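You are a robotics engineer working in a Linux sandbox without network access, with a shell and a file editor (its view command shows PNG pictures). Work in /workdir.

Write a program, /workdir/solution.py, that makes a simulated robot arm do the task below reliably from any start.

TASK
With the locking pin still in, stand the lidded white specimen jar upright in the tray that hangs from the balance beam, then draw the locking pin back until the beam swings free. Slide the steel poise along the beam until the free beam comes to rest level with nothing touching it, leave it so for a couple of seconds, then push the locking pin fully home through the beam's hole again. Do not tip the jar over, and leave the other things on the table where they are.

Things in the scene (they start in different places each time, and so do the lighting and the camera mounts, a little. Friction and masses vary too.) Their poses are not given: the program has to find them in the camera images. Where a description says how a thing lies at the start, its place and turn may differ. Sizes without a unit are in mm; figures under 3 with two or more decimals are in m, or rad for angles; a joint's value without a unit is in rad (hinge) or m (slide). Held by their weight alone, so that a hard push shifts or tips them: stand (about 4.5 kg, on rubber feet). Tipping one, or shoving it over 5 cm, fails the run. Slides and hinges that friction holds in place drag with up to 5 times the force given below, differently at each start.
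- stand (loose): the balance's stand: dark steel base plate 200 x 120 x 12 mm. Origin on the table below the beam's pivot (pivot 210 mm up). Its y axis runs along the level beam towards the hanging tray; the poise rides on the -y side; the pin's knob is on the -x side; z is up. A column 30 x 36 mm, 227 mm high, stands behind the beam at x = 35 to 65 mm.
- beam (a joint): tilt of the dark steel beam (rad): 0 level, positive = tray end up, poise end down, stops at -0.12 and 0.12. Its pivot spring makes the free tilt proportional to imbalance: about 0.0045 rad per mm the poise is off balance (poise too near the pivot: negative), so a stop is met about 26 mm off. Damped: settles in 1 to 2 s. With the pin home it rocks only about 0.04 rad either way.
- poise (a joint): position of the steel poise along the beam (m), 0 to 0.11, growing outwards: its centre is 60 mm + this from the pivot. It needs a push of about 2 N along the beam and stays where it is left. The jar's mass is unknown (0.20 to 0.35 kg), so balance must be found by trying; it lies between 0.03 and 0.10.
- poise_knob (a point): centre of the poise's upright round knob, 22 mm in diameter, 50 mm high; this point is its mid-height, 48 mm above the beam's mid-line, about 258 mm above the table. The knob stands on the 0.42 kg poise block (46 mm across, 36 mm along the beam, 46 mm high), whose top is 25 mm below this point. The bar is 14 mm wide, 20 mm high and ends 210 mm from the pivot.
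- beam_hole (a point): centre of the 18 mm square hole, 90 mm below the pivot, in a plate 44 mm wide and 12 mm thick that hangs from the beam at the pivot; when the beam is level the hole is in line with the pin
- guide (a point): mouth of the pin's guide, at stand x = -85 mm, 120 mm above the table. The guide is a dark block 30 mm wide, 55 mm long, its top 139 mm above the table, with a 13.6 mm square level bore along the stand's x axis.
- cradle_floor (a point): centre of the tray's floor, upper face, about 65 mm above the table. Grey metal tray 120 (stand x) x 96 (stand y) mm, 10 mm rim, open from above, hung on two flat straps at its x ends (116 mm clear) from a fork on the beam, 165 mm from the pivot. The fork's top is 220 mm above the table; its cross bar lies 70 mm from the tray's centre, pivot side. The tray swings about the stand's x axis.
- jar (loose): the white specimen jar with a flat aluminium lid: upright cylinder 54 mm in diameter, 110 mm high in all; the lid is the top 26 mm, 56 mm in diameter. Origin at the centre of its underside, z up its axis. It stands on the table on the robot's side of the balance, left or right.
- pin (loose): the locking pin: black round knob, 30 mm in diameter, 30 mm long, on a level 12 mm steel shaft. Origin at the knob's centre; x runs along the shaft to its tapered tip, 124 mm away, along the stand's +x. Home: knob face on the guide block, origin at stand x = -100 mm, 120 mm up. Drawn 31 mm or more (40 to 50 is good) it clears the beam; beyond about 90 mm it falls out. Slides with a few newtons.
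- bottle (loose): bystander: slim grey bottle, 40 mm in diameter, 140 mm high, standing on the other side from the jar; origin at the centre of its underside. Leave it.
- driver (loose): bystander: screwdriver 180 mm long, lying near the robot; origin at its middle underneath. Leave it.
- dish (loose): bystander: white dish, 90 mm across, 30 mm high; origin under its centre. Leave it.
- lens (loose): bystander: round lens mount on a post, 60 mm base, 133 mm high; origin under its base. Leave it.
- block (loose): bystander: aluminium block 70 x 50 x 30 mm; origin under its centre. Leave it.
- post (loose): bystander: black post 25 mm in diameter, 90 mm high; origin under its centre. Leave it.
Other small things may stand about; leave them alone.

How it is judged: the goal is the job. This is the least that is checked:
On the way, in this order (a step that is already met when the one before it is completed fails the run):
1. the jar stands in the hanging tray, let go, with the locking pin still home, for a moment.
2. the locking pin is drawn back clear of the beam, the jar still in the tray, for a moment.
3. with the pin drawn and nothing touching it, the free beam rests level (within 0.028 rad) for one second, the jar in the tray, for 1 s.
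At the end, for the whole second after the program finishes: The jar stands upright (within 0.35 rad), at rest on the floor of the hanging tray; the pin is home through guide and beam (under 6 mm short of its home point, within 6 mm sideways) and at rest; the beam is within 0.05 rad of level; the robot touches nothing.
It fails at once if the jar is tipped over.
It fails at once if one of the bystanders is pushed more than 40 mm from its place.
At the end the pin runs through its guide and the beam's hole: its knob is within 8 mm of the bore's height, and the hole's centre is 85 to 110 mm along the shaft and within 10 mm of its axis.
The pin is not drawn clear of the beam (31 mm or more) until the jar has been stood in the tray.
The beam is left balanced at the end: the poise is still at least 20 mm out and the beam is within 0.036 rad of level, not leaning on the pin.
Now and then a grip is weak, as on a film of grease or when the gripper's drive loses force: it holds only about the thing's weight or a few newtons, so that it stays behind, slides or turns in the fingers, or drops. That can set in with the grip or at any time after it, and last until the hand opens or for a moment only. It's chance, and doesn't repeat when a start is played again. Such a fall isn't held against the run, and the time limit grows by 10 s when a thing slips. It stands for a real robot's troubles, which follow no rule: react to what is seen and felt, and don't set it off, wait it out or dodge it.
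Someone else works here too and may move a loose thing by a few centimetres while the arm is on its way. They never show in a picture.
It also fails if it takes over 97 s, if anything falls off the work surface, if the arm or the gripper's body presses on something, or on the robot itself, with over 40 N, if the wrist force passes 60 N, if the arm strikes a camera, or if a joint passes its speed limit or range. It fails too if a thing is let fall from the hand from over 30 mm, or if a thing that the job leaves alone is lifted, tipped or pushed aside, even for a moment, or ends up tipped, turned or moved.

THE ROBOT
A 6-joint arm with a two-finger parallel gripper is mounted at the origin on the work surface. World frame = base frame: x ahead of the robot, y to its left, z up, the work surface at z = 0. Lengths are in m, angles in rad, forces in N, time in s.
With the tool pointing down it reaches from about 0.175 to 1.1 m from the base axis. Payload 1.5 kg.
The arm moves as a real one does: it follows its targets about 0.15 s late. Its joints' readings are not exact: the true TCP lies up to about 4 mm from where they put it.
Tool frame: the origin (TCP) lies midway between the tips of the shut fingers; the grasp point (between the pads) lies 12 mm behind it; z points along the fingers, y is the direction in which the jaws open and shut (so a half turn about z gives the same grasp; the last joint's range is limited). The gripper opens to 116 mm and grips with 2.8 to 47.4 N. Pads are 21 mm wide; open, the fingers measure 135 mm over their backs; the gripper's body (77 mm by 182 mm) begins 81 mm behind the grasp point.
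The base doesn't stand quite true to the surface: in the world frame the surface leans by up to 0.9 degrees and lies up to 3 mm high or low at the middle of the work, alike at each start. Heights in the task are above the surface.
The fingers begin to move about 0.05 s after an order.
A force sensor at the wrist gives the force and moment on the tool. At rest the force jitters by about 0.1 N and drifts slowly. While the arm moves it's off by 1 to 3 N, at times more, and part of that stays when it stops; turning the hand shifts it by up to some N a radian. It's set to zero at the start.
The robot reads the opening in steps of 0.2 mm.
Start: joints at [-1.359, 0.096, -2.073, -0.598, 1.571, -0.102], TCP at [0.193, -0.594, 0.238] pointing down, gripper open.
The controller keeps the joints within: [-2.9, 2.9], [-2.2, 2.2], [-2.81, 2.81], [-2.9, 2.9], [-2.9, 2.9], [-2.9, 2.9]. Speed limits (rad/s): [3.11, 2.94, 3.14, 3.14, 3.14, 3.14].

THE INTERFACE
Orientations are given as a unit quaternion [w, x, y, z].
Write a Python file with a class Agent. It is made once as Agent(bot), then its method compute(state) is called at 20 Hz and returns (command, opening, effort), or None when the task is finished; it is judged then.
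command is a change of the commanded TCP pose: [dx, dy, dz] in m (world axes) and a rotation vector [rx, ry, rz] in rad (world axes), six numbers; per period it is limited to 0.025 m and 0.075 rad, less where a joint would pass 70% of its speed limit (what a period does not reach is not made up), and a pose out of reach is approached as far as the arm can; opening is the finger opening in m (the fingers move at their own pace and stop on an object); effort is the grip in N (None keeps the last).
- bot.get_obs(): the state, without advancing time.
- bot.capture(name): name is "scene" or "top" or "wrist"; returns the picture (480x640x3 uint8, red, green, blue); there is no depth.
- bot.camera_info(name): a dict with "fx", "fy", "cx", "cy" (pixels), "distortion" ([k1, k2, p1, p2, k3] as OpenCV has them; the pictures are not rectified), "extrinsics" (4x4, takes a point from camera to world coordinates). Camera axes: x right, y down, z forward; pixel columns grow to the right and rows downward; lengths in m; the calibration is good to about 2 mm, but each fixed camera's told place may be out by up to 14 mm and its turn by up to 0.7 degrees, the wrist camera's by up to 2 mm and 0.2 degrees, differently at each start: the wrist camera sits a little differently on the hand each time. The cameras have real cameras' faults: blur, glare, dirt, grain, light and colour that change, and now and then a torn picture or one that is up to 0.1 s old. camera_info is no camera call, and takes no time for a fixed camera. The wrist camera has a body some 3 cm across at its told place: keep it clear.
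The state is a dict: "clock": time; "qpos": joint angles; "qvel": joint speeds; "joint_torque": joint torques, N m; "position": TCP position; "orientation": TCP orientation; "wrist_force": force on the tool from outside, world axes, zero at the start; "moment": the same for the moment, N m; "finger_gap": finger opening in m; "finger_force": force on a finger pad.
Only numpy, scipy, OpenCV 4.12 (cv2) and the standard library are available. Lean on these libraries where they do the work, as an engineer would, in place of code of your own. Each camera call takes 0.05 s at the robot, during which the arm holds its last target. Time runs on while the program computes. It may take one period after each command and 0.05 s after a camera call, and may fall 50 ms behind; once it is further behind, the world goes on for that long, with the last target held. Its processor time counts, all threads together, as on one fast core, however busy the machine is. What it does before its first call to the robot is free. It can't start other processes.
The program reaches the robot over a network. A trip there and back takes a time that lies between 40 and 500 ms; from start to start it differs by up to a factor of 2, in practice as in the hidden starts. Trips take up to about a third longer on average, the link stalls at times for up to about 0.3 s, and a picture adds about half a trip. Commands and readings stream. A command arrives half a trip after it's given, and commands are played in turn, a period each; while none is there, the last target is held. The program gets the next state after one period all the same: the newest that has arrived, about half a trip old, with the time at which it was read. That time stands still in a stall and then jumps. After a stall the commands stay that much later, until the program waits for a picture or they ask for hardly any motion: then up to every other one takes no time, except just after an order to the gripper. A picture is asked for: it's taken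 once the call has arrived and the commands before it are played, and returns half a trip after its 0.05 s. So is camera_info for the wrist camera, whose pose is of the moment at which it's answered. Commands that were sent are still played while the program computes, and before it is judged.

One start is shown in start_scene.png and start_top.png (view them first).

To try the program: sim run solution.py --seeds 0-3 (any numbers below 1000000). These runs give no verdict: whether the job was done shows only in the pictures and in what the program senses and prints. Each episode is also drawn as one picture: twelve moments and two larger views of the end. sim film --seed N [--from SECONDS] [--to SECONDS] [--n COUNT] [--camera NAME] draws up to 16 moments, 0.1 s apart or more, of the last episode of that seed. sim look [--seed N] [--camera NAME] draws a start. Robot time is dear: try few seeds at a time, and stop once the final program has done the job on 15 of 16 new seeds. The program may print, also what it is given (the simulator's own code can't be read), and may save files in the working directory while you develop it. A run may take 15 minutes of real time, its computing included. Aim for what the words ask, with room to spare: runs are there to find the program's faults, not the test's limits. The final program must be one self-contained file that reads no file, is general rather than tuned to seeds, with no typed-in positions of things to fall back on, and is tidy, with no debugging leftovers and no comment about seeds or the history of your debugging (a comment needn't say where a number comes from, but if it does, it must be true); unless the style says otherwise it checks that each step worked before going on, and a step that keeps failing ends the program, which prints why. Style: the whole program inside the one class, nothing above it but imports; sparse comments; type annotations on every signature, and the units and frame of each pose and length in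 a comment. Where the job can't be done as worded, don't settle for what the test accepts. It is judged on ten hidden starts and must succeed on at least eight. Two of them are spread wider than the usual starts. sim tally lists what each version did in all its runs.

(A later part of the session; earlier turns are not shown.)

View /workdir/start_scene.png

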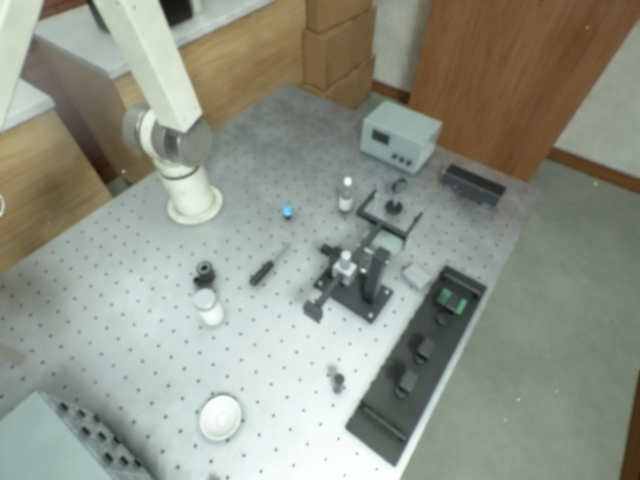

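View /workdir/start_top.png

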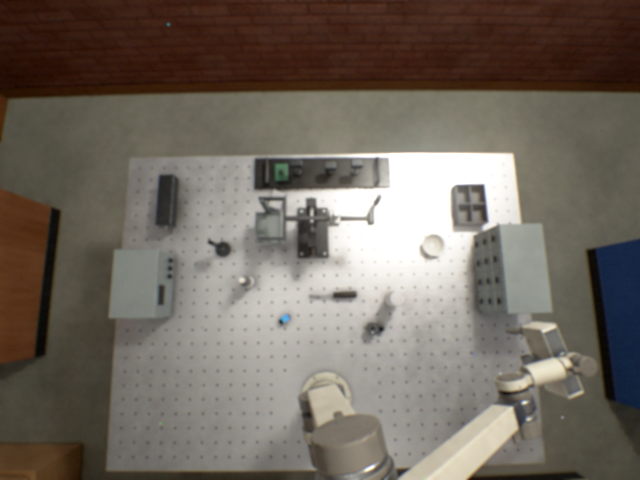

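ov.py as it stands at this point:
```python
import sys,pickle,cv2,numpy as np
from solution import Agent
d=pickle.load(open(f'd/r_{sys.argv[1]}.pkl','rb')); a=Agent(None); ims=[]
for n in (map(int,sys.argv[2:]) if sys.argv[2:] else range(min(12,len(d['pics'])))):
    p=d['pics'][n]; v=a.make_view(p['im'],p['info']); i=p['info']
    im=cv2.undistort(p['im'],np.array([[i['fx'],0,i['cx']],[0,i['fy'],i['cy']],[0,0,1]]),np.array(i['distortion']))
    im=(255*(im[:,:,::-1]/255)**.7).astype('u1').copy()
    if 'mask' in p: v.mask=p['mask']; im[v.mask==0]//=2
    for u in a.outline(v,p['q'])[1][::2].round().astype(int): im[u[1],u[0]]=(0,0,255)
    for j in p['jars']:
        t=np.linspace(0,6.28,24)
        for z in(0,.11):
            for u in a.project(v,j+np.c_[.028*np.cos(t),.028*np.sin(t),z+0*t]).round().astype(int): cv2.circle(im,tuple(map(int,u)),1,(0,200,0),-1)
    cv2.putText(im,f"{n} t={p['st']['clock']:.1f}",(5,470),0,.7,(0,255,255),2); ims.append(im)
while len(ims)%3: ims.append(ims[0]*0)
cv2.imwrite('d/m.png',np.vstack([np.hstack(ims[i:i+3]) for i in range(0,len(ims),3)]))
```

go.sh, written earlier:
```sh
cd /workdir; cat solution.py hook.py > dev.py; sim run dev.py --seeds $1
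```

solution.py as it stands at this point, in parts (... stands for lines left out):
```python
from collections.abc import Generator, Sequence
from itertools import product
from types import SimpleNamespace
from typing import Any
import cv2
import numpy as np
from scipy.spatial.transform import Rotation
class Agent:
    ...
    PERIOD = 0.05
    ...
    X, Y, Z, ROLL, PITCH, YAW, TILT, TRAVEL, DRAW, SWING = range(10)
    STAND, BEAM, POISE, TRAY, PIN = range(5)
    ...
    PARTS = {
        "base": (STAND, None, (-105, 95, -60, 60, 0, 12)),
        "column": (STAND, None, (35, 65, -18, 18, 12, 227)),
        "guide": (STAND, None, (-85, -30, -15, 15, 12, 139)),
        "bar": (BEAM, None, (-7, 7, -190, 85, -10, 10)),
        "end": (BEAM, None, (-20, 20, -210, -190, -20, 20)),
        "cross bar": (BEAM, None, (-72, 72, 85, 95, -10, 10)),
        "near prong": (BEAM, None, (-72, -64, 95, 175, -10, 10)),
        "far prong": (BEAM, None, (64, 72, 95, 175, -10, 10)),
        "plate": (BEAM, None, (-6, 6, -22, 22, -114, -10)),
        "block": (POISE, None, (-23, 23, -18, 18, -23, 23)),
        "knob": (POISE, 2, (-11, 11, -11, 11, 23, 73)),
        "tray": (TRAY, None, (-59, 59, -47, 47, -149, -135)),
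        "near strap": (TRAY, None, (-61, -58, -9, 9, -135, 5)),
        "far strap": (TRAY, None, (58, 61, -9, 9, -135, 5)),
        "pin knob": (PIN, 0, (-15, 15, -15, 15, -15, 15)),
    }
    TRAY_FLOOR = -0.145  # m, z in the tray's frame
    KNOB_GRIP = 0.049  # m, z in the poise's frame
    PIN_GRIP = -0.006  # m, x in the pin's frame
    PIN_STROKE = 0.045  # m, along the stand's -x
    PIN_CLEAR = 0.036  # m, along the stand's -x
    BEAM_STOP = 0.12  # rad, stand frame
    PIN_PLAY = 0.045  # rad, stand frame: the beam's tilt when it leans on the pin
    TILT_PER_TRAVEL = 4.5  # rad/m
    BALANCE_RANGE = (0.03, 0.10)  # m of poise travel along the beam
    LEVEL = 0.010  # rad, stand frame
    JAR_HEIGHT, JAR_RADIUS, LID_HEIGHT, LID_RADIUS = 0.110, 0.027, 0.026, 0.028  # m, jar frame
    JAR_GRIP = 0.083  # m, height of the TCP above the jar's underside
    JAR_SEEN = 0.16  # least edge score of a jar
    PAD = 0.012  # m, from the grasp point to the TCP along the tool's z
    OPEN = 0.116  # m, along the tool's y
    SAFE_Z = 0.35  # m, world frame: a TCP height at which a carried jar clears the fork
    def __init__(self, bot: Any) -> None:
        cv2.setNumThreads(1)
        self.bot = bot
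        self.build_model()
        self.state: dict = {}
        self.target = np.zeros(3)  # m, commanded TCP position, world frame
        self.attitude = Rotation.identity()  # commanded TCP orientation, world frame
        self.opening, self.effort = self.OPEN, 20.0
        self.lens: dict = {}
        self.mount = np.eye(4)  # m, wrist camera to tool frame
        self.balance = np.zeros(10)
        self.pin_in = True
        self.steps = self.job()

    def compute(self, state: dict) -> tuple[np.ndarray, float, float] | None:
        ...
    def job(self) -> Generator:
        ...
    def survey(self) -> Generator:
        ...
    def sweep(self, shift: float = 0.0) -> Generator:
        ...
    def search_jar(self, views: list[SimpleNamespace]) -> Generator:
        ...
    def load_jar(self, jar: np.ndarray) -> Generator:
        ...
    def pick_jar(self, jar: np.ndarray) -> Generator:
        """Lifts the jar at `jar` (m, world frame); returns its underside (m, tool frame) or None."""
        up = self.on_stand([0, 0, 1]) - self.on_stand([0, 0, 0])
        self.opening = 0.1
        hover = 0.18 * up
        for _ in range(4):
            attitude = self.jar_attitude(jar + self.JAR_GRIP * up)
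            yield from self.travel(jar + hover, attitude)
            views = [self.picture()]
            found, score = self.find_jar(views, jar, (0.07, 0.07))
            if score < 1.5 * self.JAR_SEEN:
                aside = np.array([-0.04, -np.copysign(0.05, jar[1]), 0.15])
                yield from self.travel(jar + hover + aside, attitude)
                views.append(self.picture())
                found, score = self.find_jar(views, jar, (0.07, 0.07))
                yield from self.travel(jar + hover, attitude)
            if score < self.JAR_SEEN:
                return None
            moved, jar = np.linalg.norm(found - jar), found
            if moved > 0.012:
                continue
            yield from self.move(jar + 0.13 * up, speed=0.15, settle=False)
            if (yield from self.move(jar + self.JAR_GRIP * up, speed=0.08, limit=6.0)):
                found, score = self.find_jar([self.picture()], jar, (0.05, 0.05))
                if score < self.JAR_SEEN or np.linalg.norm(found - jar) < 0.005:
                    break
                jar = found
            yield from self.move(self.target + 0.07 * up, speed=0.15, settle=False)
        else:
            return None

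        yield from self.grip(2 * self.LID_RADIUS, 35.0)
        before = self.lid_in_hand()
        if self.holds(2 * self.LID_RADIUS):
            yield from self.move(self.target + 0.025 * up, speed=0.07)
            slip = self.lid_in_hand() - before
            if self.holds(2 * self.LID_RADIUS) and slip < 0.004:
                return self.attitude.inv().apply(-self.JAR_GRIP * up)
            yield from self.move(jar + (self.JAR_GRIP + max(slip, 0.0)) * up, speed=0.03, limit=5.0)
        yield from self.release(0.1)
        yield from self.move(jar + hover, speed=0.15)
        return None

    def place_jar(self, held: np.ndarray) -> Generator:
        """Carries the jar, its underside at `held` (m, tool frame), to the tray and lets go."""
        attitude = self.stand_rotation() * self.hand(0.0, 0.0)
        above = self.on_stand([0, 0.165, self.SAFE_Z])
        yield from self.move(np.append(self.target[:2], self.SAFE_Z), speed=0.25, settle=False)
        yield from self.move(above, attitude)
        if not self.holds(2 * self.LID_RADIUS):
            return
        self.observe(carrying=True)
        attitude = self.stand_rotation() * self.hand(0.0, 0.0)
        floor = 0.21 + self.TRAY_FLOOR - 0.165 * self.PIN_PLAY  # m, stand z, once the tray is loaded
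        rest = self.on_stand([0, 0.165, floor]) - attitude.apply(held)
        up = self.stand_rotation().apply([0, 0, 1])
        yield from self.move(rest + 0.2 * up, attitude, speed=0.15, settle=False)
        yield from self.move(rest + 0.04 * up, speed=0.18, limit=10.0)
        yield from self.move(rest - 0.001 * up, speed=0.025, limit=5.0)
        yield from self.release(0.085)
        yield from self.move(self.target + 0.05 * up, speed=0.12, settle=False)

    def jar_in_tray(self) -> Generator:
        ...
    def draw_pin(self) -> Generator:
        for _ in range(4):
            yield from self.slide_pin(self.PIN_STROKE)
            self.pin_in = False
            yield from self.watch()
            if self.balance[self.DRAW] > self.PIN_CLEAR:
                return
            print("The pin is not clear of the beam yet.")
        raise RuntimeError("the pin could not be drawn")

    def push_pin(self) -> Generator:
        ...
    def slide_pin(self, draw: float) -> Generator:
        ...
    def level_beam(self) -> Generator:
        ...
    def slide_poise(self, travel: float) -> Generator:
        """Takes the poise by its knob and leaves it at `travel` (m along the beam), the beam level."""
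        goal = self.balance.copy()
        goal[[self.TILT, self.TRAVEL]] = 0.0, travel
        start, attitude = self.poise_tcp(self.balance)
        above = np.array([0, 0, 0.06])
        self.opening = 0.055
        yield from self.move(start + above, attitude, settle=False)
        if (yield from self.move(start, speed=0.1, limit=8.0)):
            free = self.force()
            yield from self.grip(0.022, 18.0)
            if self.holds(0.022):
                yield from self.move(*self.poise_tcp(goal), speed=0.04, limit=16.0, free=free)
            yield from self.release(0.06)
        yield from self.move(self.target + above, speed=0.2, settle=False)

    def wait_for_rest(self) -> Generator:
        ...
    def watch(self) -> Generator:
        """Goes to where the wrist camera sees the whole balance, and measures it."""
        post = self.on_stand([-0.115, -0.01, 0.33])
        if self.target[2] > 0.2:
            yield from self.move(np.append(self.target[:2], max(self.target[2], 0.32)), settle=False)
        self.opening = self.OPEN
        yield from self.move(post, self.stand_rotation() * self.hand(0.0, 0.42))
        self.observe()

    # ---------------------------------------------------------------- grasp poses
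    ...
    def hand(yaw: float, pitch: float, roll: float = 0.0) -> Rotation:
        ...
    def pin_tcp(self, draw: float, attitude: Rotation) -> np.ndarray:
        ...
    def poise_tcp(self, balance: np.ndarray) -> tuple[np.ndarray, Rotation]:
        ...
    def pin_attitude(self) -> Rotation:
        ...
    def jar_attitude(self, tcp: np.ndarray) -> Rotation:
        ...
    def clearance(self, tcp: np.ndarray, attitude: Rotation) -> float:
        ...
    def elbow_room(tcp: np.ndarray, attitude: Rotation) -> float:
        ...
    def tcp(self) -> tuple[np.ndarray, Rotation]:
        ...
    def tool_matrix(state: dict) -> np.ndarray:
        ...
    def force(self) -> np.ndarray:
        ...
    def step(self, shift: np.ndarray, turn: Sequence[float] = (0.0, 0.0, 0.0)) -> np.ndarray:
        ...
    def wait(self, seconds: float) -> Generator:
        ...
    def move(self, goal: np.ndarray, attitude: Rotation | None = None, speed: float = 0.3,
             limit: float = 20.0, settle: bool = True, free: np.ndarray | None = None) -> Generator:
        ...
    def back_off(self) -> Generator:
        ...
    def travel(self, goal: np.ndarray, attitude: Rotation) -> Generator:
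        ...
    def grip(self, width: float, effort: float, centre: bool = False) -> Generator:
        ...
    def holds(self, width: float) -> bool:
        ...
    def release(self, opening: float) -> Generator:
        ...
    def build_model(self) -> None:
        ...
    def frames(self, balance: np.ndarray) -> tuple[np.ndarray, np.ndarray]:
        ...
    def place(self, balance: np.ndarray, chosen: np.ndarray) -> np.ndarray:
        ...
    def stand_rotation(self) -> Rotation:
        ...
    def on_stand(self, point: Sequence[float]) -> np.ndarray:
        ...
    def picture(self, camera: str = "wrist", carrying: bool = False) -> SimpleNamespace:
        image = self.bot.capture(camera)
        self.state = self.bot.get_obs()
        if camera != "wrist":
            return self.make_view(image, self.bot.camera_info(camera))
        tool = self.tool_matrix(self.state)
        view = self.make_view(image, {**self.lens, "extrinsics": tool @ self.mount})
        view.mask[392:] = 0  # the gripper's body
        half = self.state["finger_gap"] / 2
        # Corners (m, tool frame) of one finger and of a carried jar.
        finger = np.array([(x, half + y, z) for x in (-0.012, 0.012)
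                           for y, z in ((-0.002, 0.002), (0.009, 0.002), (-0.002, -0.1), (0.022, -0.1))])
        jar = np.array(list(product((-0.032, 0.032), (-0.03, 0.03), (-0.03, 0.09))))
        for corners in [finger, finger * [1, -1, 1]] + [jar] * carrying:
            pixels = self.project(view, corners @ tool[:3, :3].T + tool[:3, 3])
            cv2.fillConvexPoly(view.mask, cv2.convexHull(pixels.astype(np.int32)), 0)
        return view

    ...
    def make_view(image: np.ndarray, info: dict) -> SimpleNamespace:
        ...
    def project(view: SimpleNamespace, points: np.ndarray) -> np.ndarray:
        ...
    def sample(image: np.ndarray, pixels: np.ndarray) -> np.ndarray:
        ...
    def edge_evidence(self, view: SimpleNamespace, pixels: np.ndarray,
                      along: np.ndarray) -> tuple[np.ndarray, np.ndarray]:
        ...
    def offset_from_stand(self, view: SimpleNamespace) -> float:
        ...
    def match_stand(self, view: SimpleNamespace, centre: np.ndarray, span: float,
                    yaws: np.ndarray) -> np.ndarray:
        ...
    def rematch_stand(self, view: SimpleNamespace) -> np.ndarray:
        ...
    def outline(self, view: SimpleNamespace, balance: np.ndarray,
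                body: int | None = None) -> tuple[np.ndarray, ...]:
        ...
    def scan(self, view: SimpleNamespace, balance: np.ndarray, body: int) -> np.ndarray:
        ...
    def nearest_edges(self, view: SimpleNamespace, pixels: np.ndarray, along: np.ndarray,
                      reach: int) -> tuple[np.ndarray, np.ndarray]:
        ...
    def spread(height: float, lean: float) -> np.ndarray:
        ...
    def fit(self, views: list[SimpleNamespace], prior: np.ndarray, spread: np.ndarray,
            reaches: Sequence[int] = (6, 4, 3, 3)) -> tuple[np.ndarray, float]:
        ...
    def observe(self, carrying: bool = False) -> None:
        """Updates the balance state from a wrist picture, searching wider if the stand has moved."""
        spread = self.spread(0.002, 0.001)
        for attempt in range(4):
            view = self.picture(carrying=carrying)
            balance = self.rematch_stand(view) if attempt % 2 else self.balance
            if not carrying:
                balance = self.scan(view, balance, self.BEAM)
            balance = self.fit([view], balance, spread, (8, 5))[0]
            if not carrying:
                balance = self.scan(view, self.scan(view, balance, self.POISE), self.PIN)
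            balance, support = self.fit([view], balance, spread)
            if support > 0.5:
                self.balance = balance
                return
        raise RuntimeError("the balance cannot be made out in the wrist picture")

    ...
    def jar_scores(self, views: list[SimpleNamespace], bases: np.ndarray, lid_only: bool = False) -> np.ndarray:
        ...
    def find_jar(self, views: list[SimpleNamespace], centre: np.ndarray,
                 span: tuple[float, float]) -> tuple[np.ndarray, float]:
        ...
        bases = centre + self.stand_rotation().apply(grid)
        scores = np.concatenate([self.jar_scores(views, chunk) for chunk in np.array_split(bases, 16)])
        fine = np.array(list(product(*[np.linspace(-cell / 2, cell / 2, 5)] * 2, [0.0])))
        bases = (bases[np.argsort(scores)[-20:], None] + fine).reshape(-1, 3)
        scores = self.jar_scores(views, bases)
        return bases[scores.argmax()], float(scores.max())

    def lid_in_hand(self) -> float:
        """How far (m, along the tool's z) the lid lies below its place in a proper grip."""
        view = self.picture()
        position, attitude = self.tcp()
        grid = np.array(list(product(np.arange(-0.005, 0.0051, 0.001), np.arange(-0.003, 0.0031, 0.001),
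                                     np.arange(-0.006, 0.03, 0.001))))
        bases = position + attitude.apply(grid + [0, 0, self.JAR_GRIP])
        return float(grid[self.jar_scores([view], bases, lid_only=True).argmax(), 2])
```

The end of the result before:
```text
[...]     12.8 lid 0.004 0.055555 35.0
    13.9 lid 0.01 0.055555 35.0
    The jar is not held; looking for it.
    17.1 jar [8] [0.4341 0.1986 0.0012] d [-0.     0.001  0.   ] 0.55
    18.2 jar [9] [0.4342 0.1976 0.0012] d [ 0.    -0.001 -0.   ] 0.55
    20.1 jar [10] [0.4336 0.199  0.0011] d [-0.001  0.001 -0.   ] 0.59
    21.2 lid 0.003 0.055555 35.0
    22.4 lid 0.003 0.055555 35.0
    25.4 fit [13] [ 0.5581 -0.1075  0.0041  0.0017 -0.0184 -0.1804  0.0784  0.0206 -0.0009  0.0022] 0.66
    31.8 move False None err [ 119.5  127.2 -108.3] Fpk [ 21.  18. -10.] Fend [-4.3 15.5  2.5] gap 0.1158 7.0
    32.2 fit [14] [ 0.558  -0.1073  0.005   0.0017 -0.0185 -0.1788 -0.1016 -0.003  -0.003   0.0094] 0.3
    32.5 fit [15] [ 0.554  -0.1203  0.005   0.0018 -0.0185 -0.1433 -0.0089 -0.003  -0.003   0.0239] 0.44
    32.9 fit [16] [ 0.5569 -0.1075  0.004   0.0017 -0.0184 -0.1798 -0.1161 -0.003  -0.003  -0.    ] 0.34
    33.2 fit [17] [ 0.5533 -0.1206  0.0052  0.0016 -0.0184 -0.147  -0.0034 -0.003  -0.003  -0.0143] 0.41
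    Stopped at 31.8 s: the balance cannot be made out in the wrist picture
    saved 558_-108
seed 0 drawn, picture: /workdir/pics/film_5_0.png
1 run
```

```bash
cd /workdir; python3 ov.py 558_-108 1 2 3 4 5 6 7 11 12 13 14; python3 -c "
import pickle,numpy as np
np.set_printoptions(precision=4,suppress=True,linewidth=170)
d=pickle.load(open('d/r_558_-108.pkl','rb'))
for s,t,o,e in d['log'][::2]:
    if 11.5<s['clock']<14 or s['clock']>28: print(round(s['clock'],2),s['position'],t,s['wrist_force'].round(1),round(s['finger_gap'],4),round(s['finger_force'],1),o)
"
```

View /workdir/d/m.png

View /workdir/pics/film_5_0.png

```text
11.72 [0.4306 0.1982 0.0847] [0.4306 0.1986 0.0841] [-4.  -1.4 -0.1] 0.1 0.0 0.0
11.81 [0.4306 0.1982 0.0847] [0.4306 0.1986 0.0841] [-3.9 -1.4 -0.1] 0.1 0.0 0.0
11.91 [0.4306 0.1982 0.0847] [0.4306 0.1986 0.0841] [-4.  -1.4  0. ] 0.0918 0.0 0.0
12.02 [0.4306 0.1981 0.0847] [0.4306 0.1986 0.0841] [-3.9 -1.4 -0.2] 0.0783 0.0 0.0
12.12 [0.4305 0.1982 0.0847] [0.4306 0.1986 0.0841] [-3.9 -1.4 -0.1] 0.0654 0.0 0.0
12.2 [0.4306 0.1983 0.0847] [0.4306 0.1986 0.0841] [-3.7 -3.9  1.6] 0.0558 6.0 0.0
12.29 [0.4306 0.1983 0.0847] [0.4306 0.1986 0.0841] [-4.1 -1.8  0.6] 0.0558 6.0 0.0
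12.4 [0.4306 0.1983 0.0847] [0.4306 0.1986 0.0841] [-4.1 -1.8  0.7] 0.0558 6.0 0.0
12.52 [0.4306 0.1983 0.0847] [0.4306 0.1986 0.0841] [-4.2 -2.2  1. ] 0.0556 35.0 0.0
12.82 [0.4306 0.1983 0.0848] [0.4306 0.1986 0.0846] [-4.2 -2.2  1. ] 0.0556 35.0 0.0
12.91 [0.4306 0.1983 0.0848] [0.4305 0.1986 0.0888] [-4.2 -2.3  1.1] 0.0556 35.0 0.0
13.0 [0.4306 0.1983 0.0847] [0.4304 0.1986 0.0951] [-4.2 -2.2  1.1] 0.0556 35.0 0.0
13.12 [0.4301 0.1982 0.0861] [0.4303 0.1986 0.1013] [-4.1 -1.  -3.7] 0.0556 35.0 0.0
13.21 [0.4288 0.1979 0.0901] [0.4302 0.1986 0.1071] [-3.7 -1.6 -3.6] 0.0556 35.0 0.0
13.3 [0.4282 0.1976 0.0959] [0.4302 0.1986 0.1091] [-3.3 -1.5 -3.7] 0.0556 35.0 0.0
13.39 [0.4271 0.1973 0.1014] [0.4302 0.1986 0.1091] [-3.8 -1.5 -3.4] 0.0556 35.0 0.0
13.51 [0.428  0.1976 0.1074] [0.4302 0.1986 0.1091] [-4.1 -1.  -3.1] 0.0556 35.0 0.0
13.61 [0.4295 0.198  0.1096] [0.4302 0.1986 0.1091] [-3.7 -1.3 -3.2] 0.0556 35.0 0.0
13.72 [0.4298 0.1981 0.1098] [0.4302 0.1986 0.1091] [-3.9 -1.4 -3.5] 0.0556 35.0 0.0
28.08 [0.5848 0.0548 0.1728] [0.5848 0.055  0.165 ] [-3.5 -1.4 -3.1] 0.0556 35.0 0.0
28.18 [0.5848 0.0547 0.1706] [0.5848 0.055  0.1625] [-3.7 -1.3 -3.4] 0.0556 35.0 0.0
28.27 [0.5849 0.0547 0.1681] [0.5849 0.055  0.1601] [-4.2 -1.1 -3.4] 0.0556 35.0 0.0
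28.38 [0.5849 0.0543 0.1654] [0.5849 0.055  0.1576] [-3.7 -1.4 -3.1] 0.0556 35.0 0.0
28.42 [0.585  0.0543 0.1646] [0.585  0.055  0.1551] [-4.2 -1.5 -2.9] 0.0556 35.0 0.0
28.42 [0.585  0.0543 0.1646] [0.585  0.055  0.1526] [-4.2 -1.5 -2.9] 0.0556 35.0 0.0
28.69 [0.5852 0.0543 0.1588] [0.5851 0.055  0.1501] [-3.5 -1.1 -2.1] 0.0556 35.0 0.0
28.77 [0.5852 0.0543 0.1584] [0.5851 0.055  0.1476] [-3.7 -1.  -2. ] 0.0556 35.0 0.0
28.88 [0.5854 0.0543 0.158 ] [0.5852 0.055  0.1452] [-4.4 -1.2 -1.4] 0.0556 35.0 0.0
28.98 [0.5855 0.0543 0.156 ] [0.5852 0.055  0.1439] [-3.7 -0.9 -1.5] 0.0556 35.0 0.0
29.09 [0.5854 0.0543 0.153 ] [0.5852 0.055  0.1439] [-3.2 -1.2 -1.4] 0.0556 35.0 0.0
29.18 [0.5854 0.0543 0.1506] [0.5852 0.055  0.1439] [-3.4 -1.4 -1.4] 0.0556 35.0 0.0
29.29 [0.5854 0.0543 0.1479] [0.5852 0.055  0.1439] [-3.6 -1.3 -1.2] 0.0556 35.0 0.0
29.38 [0.5853 0.0543 0.1458] [0.5852 0.055  0.1439] [-3.4 -1.3 -1.2] 0.0556 35.0 0.0
29.48 [0.5851 0.0543 0.1446] [0.5852 0.055  0.1439] [-3.4 -1.1 -1.5] 0.0556 35.0 0.0
29.59 [0.5852 0.0543 0.1445] [0.5852 0.055  0.1439] [-3.8 -1.1 -1.4] 0.0556 35.0 0.085
29.66 [0.5852 0.0543 0.1445] [0.5852 0.055  0.1439] [-3.7 -1.1 -1.5] 0.0556 35.0 0.085
29.78 [0.5854 0.0543 0.1447] [0.5852 0.055  0.1439] [-3.9 -1.2  0.1] 0.0646 0.0 0.085
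29.87 [0.5854 0.0542 0.1447] [0.5852 0.055  0.1439] [-4.  -1.4 -0. ] 0.075 0.0 0.085
29.98 [0.5854 0.0542 0.1447] [0.5852 0.055  0.1447] [-3.9 -1.2  0. ] 0.0838 0.0 0.085
30.09 [0.5854 0.0542 0.1447] [0.585  0.055  0.1522] [-3.9 -1.3 -0. ] 0.0849 0.0 0.085
30.15 [0.5854 0.0542 0.1447] [0.5848 0.055  0.1634] [-4.  -1.4  0. ] 0.0849 0.0 0.085
30.15 [0.5854 0.0542 0.1447] [0.5846 0.055  0.1745] [-4.  -1.4  0. ] 0.0849 0.0 0.085
30.38 [0.5825 0.0542 0.1486] [0.5844 0.0551 0.1856] [-3.8 -1.2 -0.9] 0.0851 0.0 0.085
30.49 [0.5817 0.0542 0.155 ] [0.5843 0.0551 0.1931] [-3.9 -1.  -0.4] 0.0851 0.0 0.085
30.57 [0.5817 0.0542 0.1612] [0.5839 0.0547 0.1942] [-3.7 -2.2 -0.9] 0.0851 0.0 0.116
30.68 [0.5834 0.0542 0.1744] [0.5793 0.05   0.1986] [-4.3 -1.6  0.4] 0.0851 0.0 0.116
30.77 [0.5846 0.0542 0.186 ] [0.5666 0.0369 0.2104] [-4.4 -0.6  0.2] 0.0851 0.0 0.116
30.89 [0.5855 0.0542 0.195 ] [0.5496 0.0195 0.2264] [-4.  -1.4  0.4] 0.0886 0.0 0.116
30.99 [0.5855 0.054  0.1986] [0.5323 0.0017 0.2426] [-3.2 -0.7  0.3] 0.1002 0.0 0.116
31.08 [0.5812 0.0519 0.2045] [ 0.515  -0.0161  0.2588] [ 17.1  16.3 -10.3] 0.1117 9.3 0.116
31.17 [0.5733 0.0429 0.2152] [ 0.5283 -0.0025  0.248 ] [10.   9.8 -4.7] 0.1152 6.1 0.116
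31.29 [0.5517 0.0222 0.2333] [0.5415 0.0111 0.2371] [ 3.2  8.3 -4.8] 0.1158 3.9 0.116
31.38 [0.5344 0.0052 0.2471] [0.5547 0.0247 0.2262] [ 0.4  5.6 -4.3] 0.1158 3.3 0.116
31.47 [ 0.525  -0.0052  0.2568] [0.568  0.0383 0.2154] [-5.1  0.4  0.1] 0.116 1.4 0.116
31.59 [ 0.5301 -0.0006  0.2514] [0.5812 0.0519 0.2045] [-11.1   4.3   4.3] 0.116 3.5 0.116
31.69 [0.5399 0.0125 0.2376] [0.5812 0.0519 0.2045] [-15.5  14.8  11.9] 0.1158 8.1 0.116
31.79 [0.5534 0.0274 0.2265] [0.5812 0.0519 0.2045] [-8.7 14.7  3.4] 0.1158 7.4 0.116
31.82 [0.5566 0.031  0.2236] [0.5812 0.0519 0.2045] [-8.2 13.8  2.2] 0.1158 7.0 0.116
```

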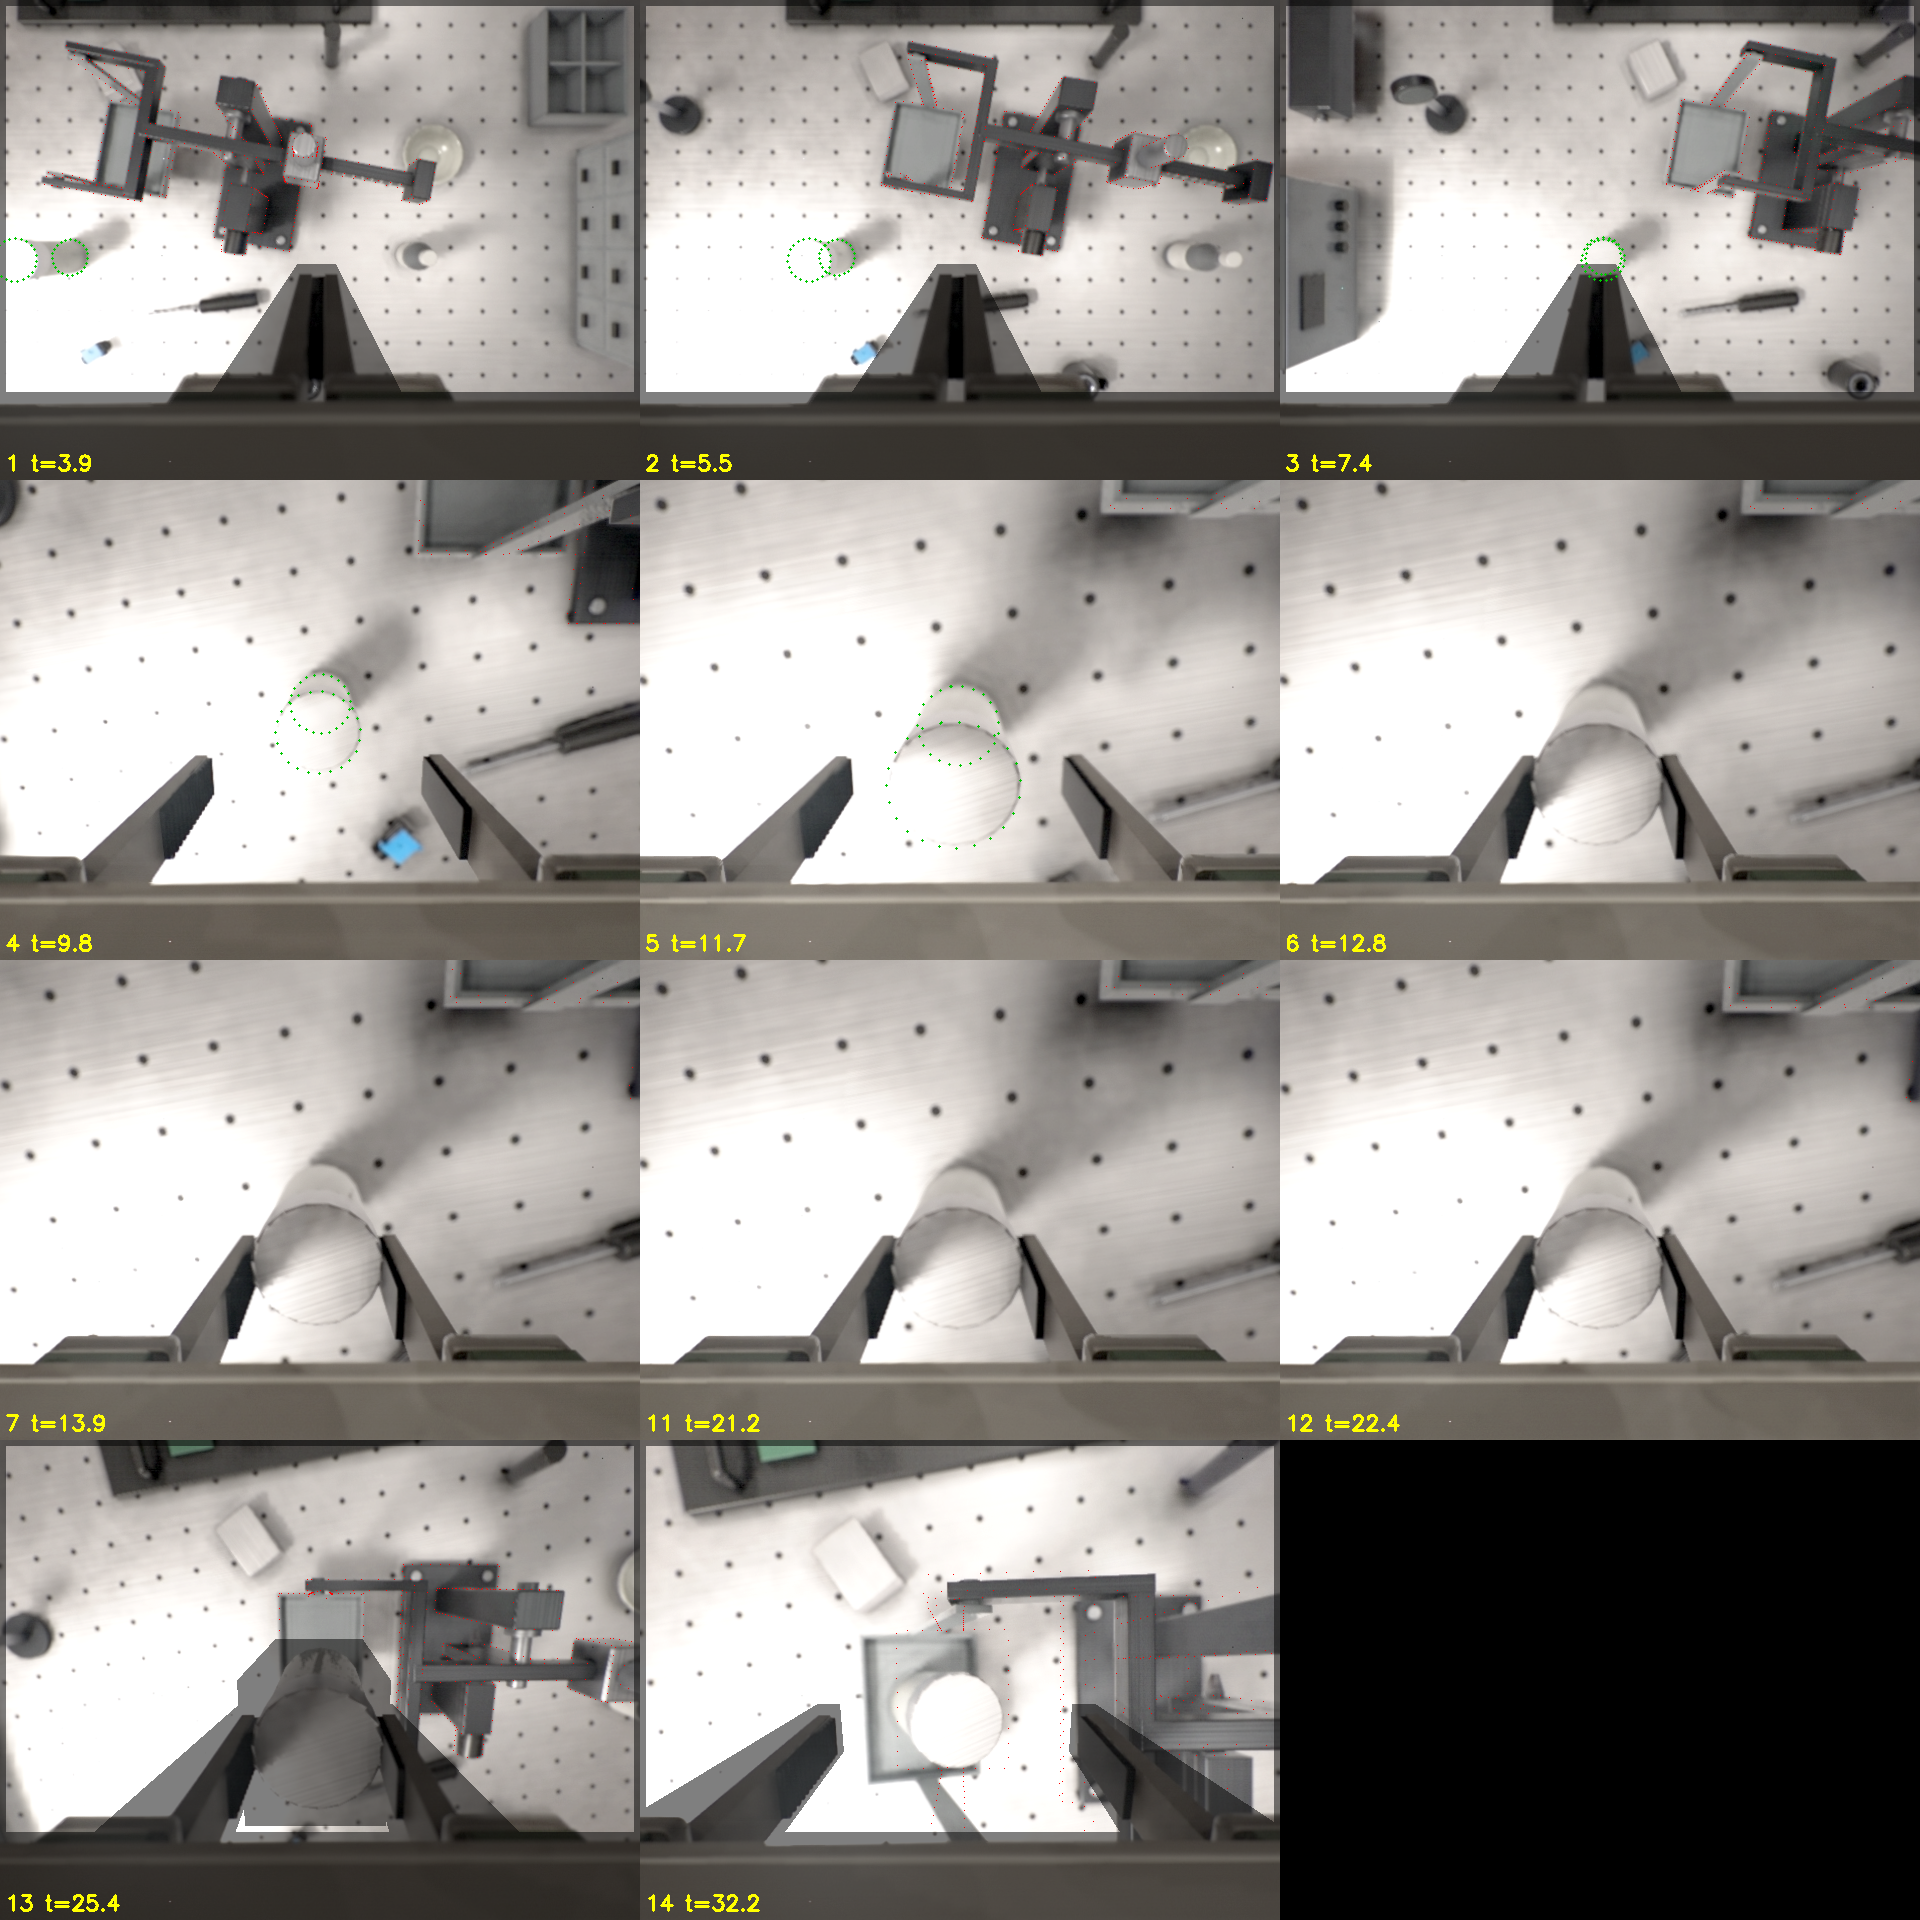

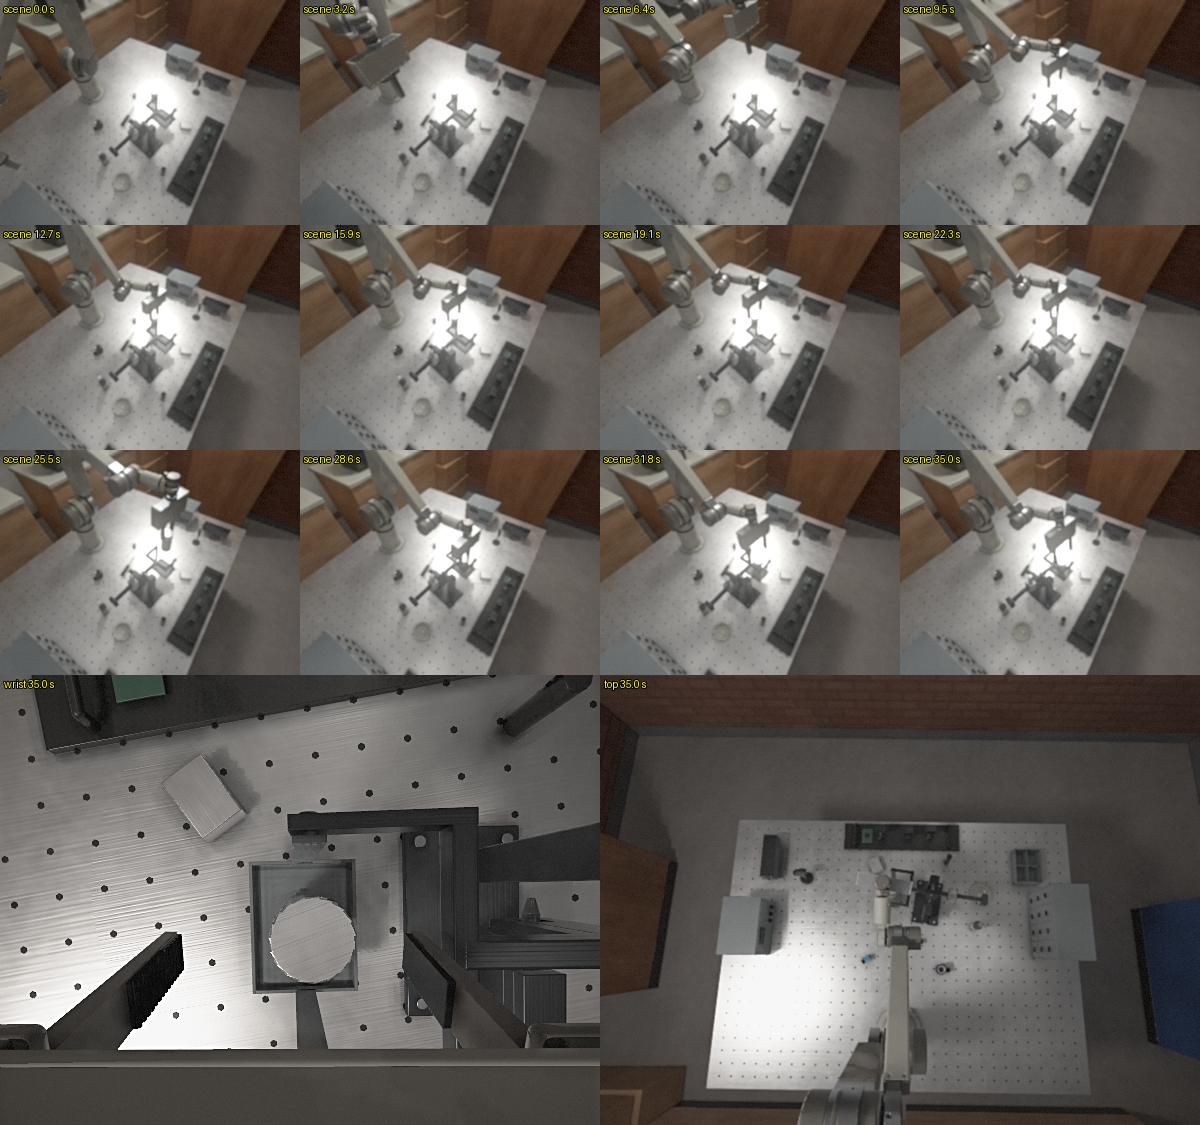

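```bash
cd /workdir; python3 - <<'E'
t=open('solution.py').read()
def rep(a,b):
    global t
    assert t.count(a)==1,a
    t=t.replace(a,b)
rep('''        before = self.lid_in_hand()
''','''        held = self.jar_in_hand(np.array([0, 0, self.JAR_GRIP]), (0.004, 0.003, 0.005))
''')
rep('''slip = self.lid_in_hand() - before
            if self.holds(2 * self.LID_RADIUS) and slip < 0.004:
                return self.attitude.inv().apply(-self.JAR_GRIP * up)
''','''slip = (self.jar_in_hand(held, (0.0, 0.0, 0.025)) - held)[2]
            if self.holds(2 * self.LID_RADIUS) and slip < 0.005:
                return np.array([0, 0, self.JAR_GRIP + max(slip, 0.0)])
''')
i=t.index("    def lid_in_hand")
t=t[:i]+'''    def jar_in_hand(self, centre: np.ndarray, span: Sequence[float]) -> np.ndarray:
        """Underside of the gripped jar, judged by its lid, within `span` of `centre` (m, tool frame)."""
        view = self.picture()
        position, attitude = self.tcp()
        grid = centre + np.array(list(product(*(np.arange(-s, s + 0.0005, 0.001) for s in span))))
        return grid[self.jar_scores([view], position + attitude.apply(grid), lid_only=True).argmax()]
'''
rep('''        yield from self.move(self.target + 0.05 * up, speed=0.12, settle=False)
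''','''        yield from self.move(self.target + 0.04 * up, speed=0.1, settle=False)
        yield from self.move(rest + 0.19 * up, settle=False)
''')
rep('''        post = self.on_stand([-0.115, -0.01, 0.33])
        if self.target[2] > 0.2:
            yield from self.move(np.append(self.target[:2], max(self.target[2], 0.32)), settle=False)
        self.opening = self.OPEN
        yield from self.move(post, self.stand_rotation() * self.hand(0.0, 0.42))
''','''        self.opening = self.OPEN
        post = self.on_stand([-0.115, -0.01, 0.33])
        if not (yield from self.move(post, self.stand_rotation() * self.hand(0.0, 0.42))):
            raise RuntimeError("the hand ran into something")
''')
rep("above = np.array([0, 0, 0.06])","above = np.array([0, 0, 0.075])")
rep("view.mask[392:]","view.mask[374:]")
rep("(-0.002, -0.1), (0.022, -0.1))","(-0.002, -0.085), (0.015, -0.085))")
rep('''        spread = self.spread(0.002, 0.001)
''','''        spread = self.spread(0.002, 0.001)
        if carrying:
            spread[self.TILT:] /= 20
''')
rep("        self.pin_in = True\n","");rep("            self.pin_in = False\n","")
open('solution.py','w').write(t)
t=open('hook.py').read().replace('lid_in_hand','jar_in_hand');open('hook.py','w').write(t)
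E
bash go.sh 0
```

```text
seed 0: ran (78.17 s, 2.58 s of it while the program computed)
  peaks (forces smoothed over 0.04 s; joint_speed as a share of its limit): {'wrist_N': 17.01, 'joint_speed': 0.28}
  printed:
    7.4 fit [1, 2, 3] [ 0.5585 -0.1081  0.0041  0.0011 -0.018  -0.177   0.0552  0.0175  0.     -0.0054] 0.73
    7.4 jar [1, 2, 3] [0.4345 0.1975 0.0012] d [0.043 0.276 0.   ] 0.45
    10.1 jar [4] [0.4336 0.1978 0.0012] d [-0.001  0.    -0.   ] 0.53
    11.9 jar [5] [0.4331 0.1983 0.0012] d [-0.     0.001  0.   ] 0.6
    13.1 lid [-0.002  0.001  0.086] 0.055555 35.0
    14.2 lid [-0.002  0.001  0.086] 0.055555 35.0
    17.1 fit [8] [ 0.5586 -0.1071  0.0055  0.0016 -0.0185 -0.1772  0.0551  0.0178  0.     -0.0047] 0.65
    25.1 fit [9] [ 0.5587 -0.1085  0.0047  0.0014 -0.0187 -0.1752 -0.0609  0.0165 -0.0005  0.0073] 0.67
    25.4 jar [10] [0.5864 0.0539 0.0599] d [-0.    -0.001 -0.   ] 0.37
    25.4 pinatt [-0.   0.3 -0.1] 0.026 0.061
    31.8 move True 0.035 err [ 1.8 -0.   1.8] Fpk [ 0.6 -9.1 -2.1] Fend [ 0.8 -6.7 -2.7] gap 0.0293 30.1
    33.3 move True 0.012 err [1.8 0.  1.8] Fpk [ 1.  -7.1 -3.1] Fend [ 0.6 -6.3 -2.6] gap 0.0293 30.1
    36.1 fit [11] [ 0.5592 -0.1078  0.0056  0.0013 -0.0189 -0.1752 -0.124   0.0165  0.043   0.0046] 0.7
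    36.7 fit [12] [ 0.5589 -0.1079  0.0051  0.0012 -0.019  -0.1755 -0.1237  0.0165  0.0431  0.0048] 0.7
    42.8 move True 0.04 err [ 0.1  1.2 -0.6] Fpk [12.5  6.6  0.4] Fend [ 8.5  7.2 -2.1] gap 0.0215 18.0
    46.8 fit [13] [ 0.5589 -0.1078  0.0052  0.001  -0.0191 -0.176  -0.0734  0.0712  0.043   0.0068] 0.64
    47.4 fit [14] [ 0.5589 -0.108   0.005   0.0008 -0.0192 -0.1764 -0.0733  0.0712  0.043   0.0062] 0.65
    52.2 move True 0.04 err [-0.9  3.6 -1.4] Fpk [11.9  6.3 -2.6] Fend [10.5  6.1 -2. ] gap 0.0215 18.0
    54.9 fit [15] [ 0.5583 -0.1077  0.0046  0.0006 -0.0193 -0.1777 -0.0086  0.0849  0.043   0.0044] 0.66
    55.5 fit [16] [ 0.5588 -0.1083  0.0053  0.0003 -0.0194 -0.1795 -0.0108  0.085   0.0433  0.0062] 0.64
    59.9 move True 0.04 err [-0.5  3.4 -0.7] Fpk [10.5  6.8 -3.1] Fend [10.3  6.7 -2.9] gap 0.0215 18.0
    62.7 fit [17] [ 0.5584 -0.1079  0.0048  0.0002 -0.0195 -0.1798  0.0049  0.0885  0.0435  0.0046] 0.65
    63.4 fit [18] [ 0.5586 -0.1084  0.0055 -0.     -0.0195 -0.1807  0.0044  0.0889  0.0433  0.005 ] 0.65
    65.9 fit [19] [ 0.5586 -0.1083  0.0051 -0.0002 -0.0196 -0.1806  0.0038  0.089   0.0433  0.005 ] 0.66
    65.9 pinatt [-0.   0.3 -0.1] 0.025 0.059
    72.2 move True 0.035 err [-1.9  1.6 -0.5] Fpk [-7.7 -1.7 10.7] Fend [-7.5 -1.7 10.7] gap 0.0293 30.0
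    73.7 move True 0.012 err [-1.8  1.5 -0.2] Fpk [-9.9 -1.8 13.7] Fend [-9.8 -1.7 13.7] gap 0.0293 30.0
    76.7 fit [20] [ 0.5588 -0.1086  0.0054 -0.0004 -0.0198 -0.1786  0.0089  0.0888 -0.0003  0.0054] 0.64
    Done at 76.7 s: the jar balances with the poise 89 mm out, and the pin is home.
    saved 559_-109
seed 0 drawn, picture: /workdir/pics/film_6_0.png
1 run
```

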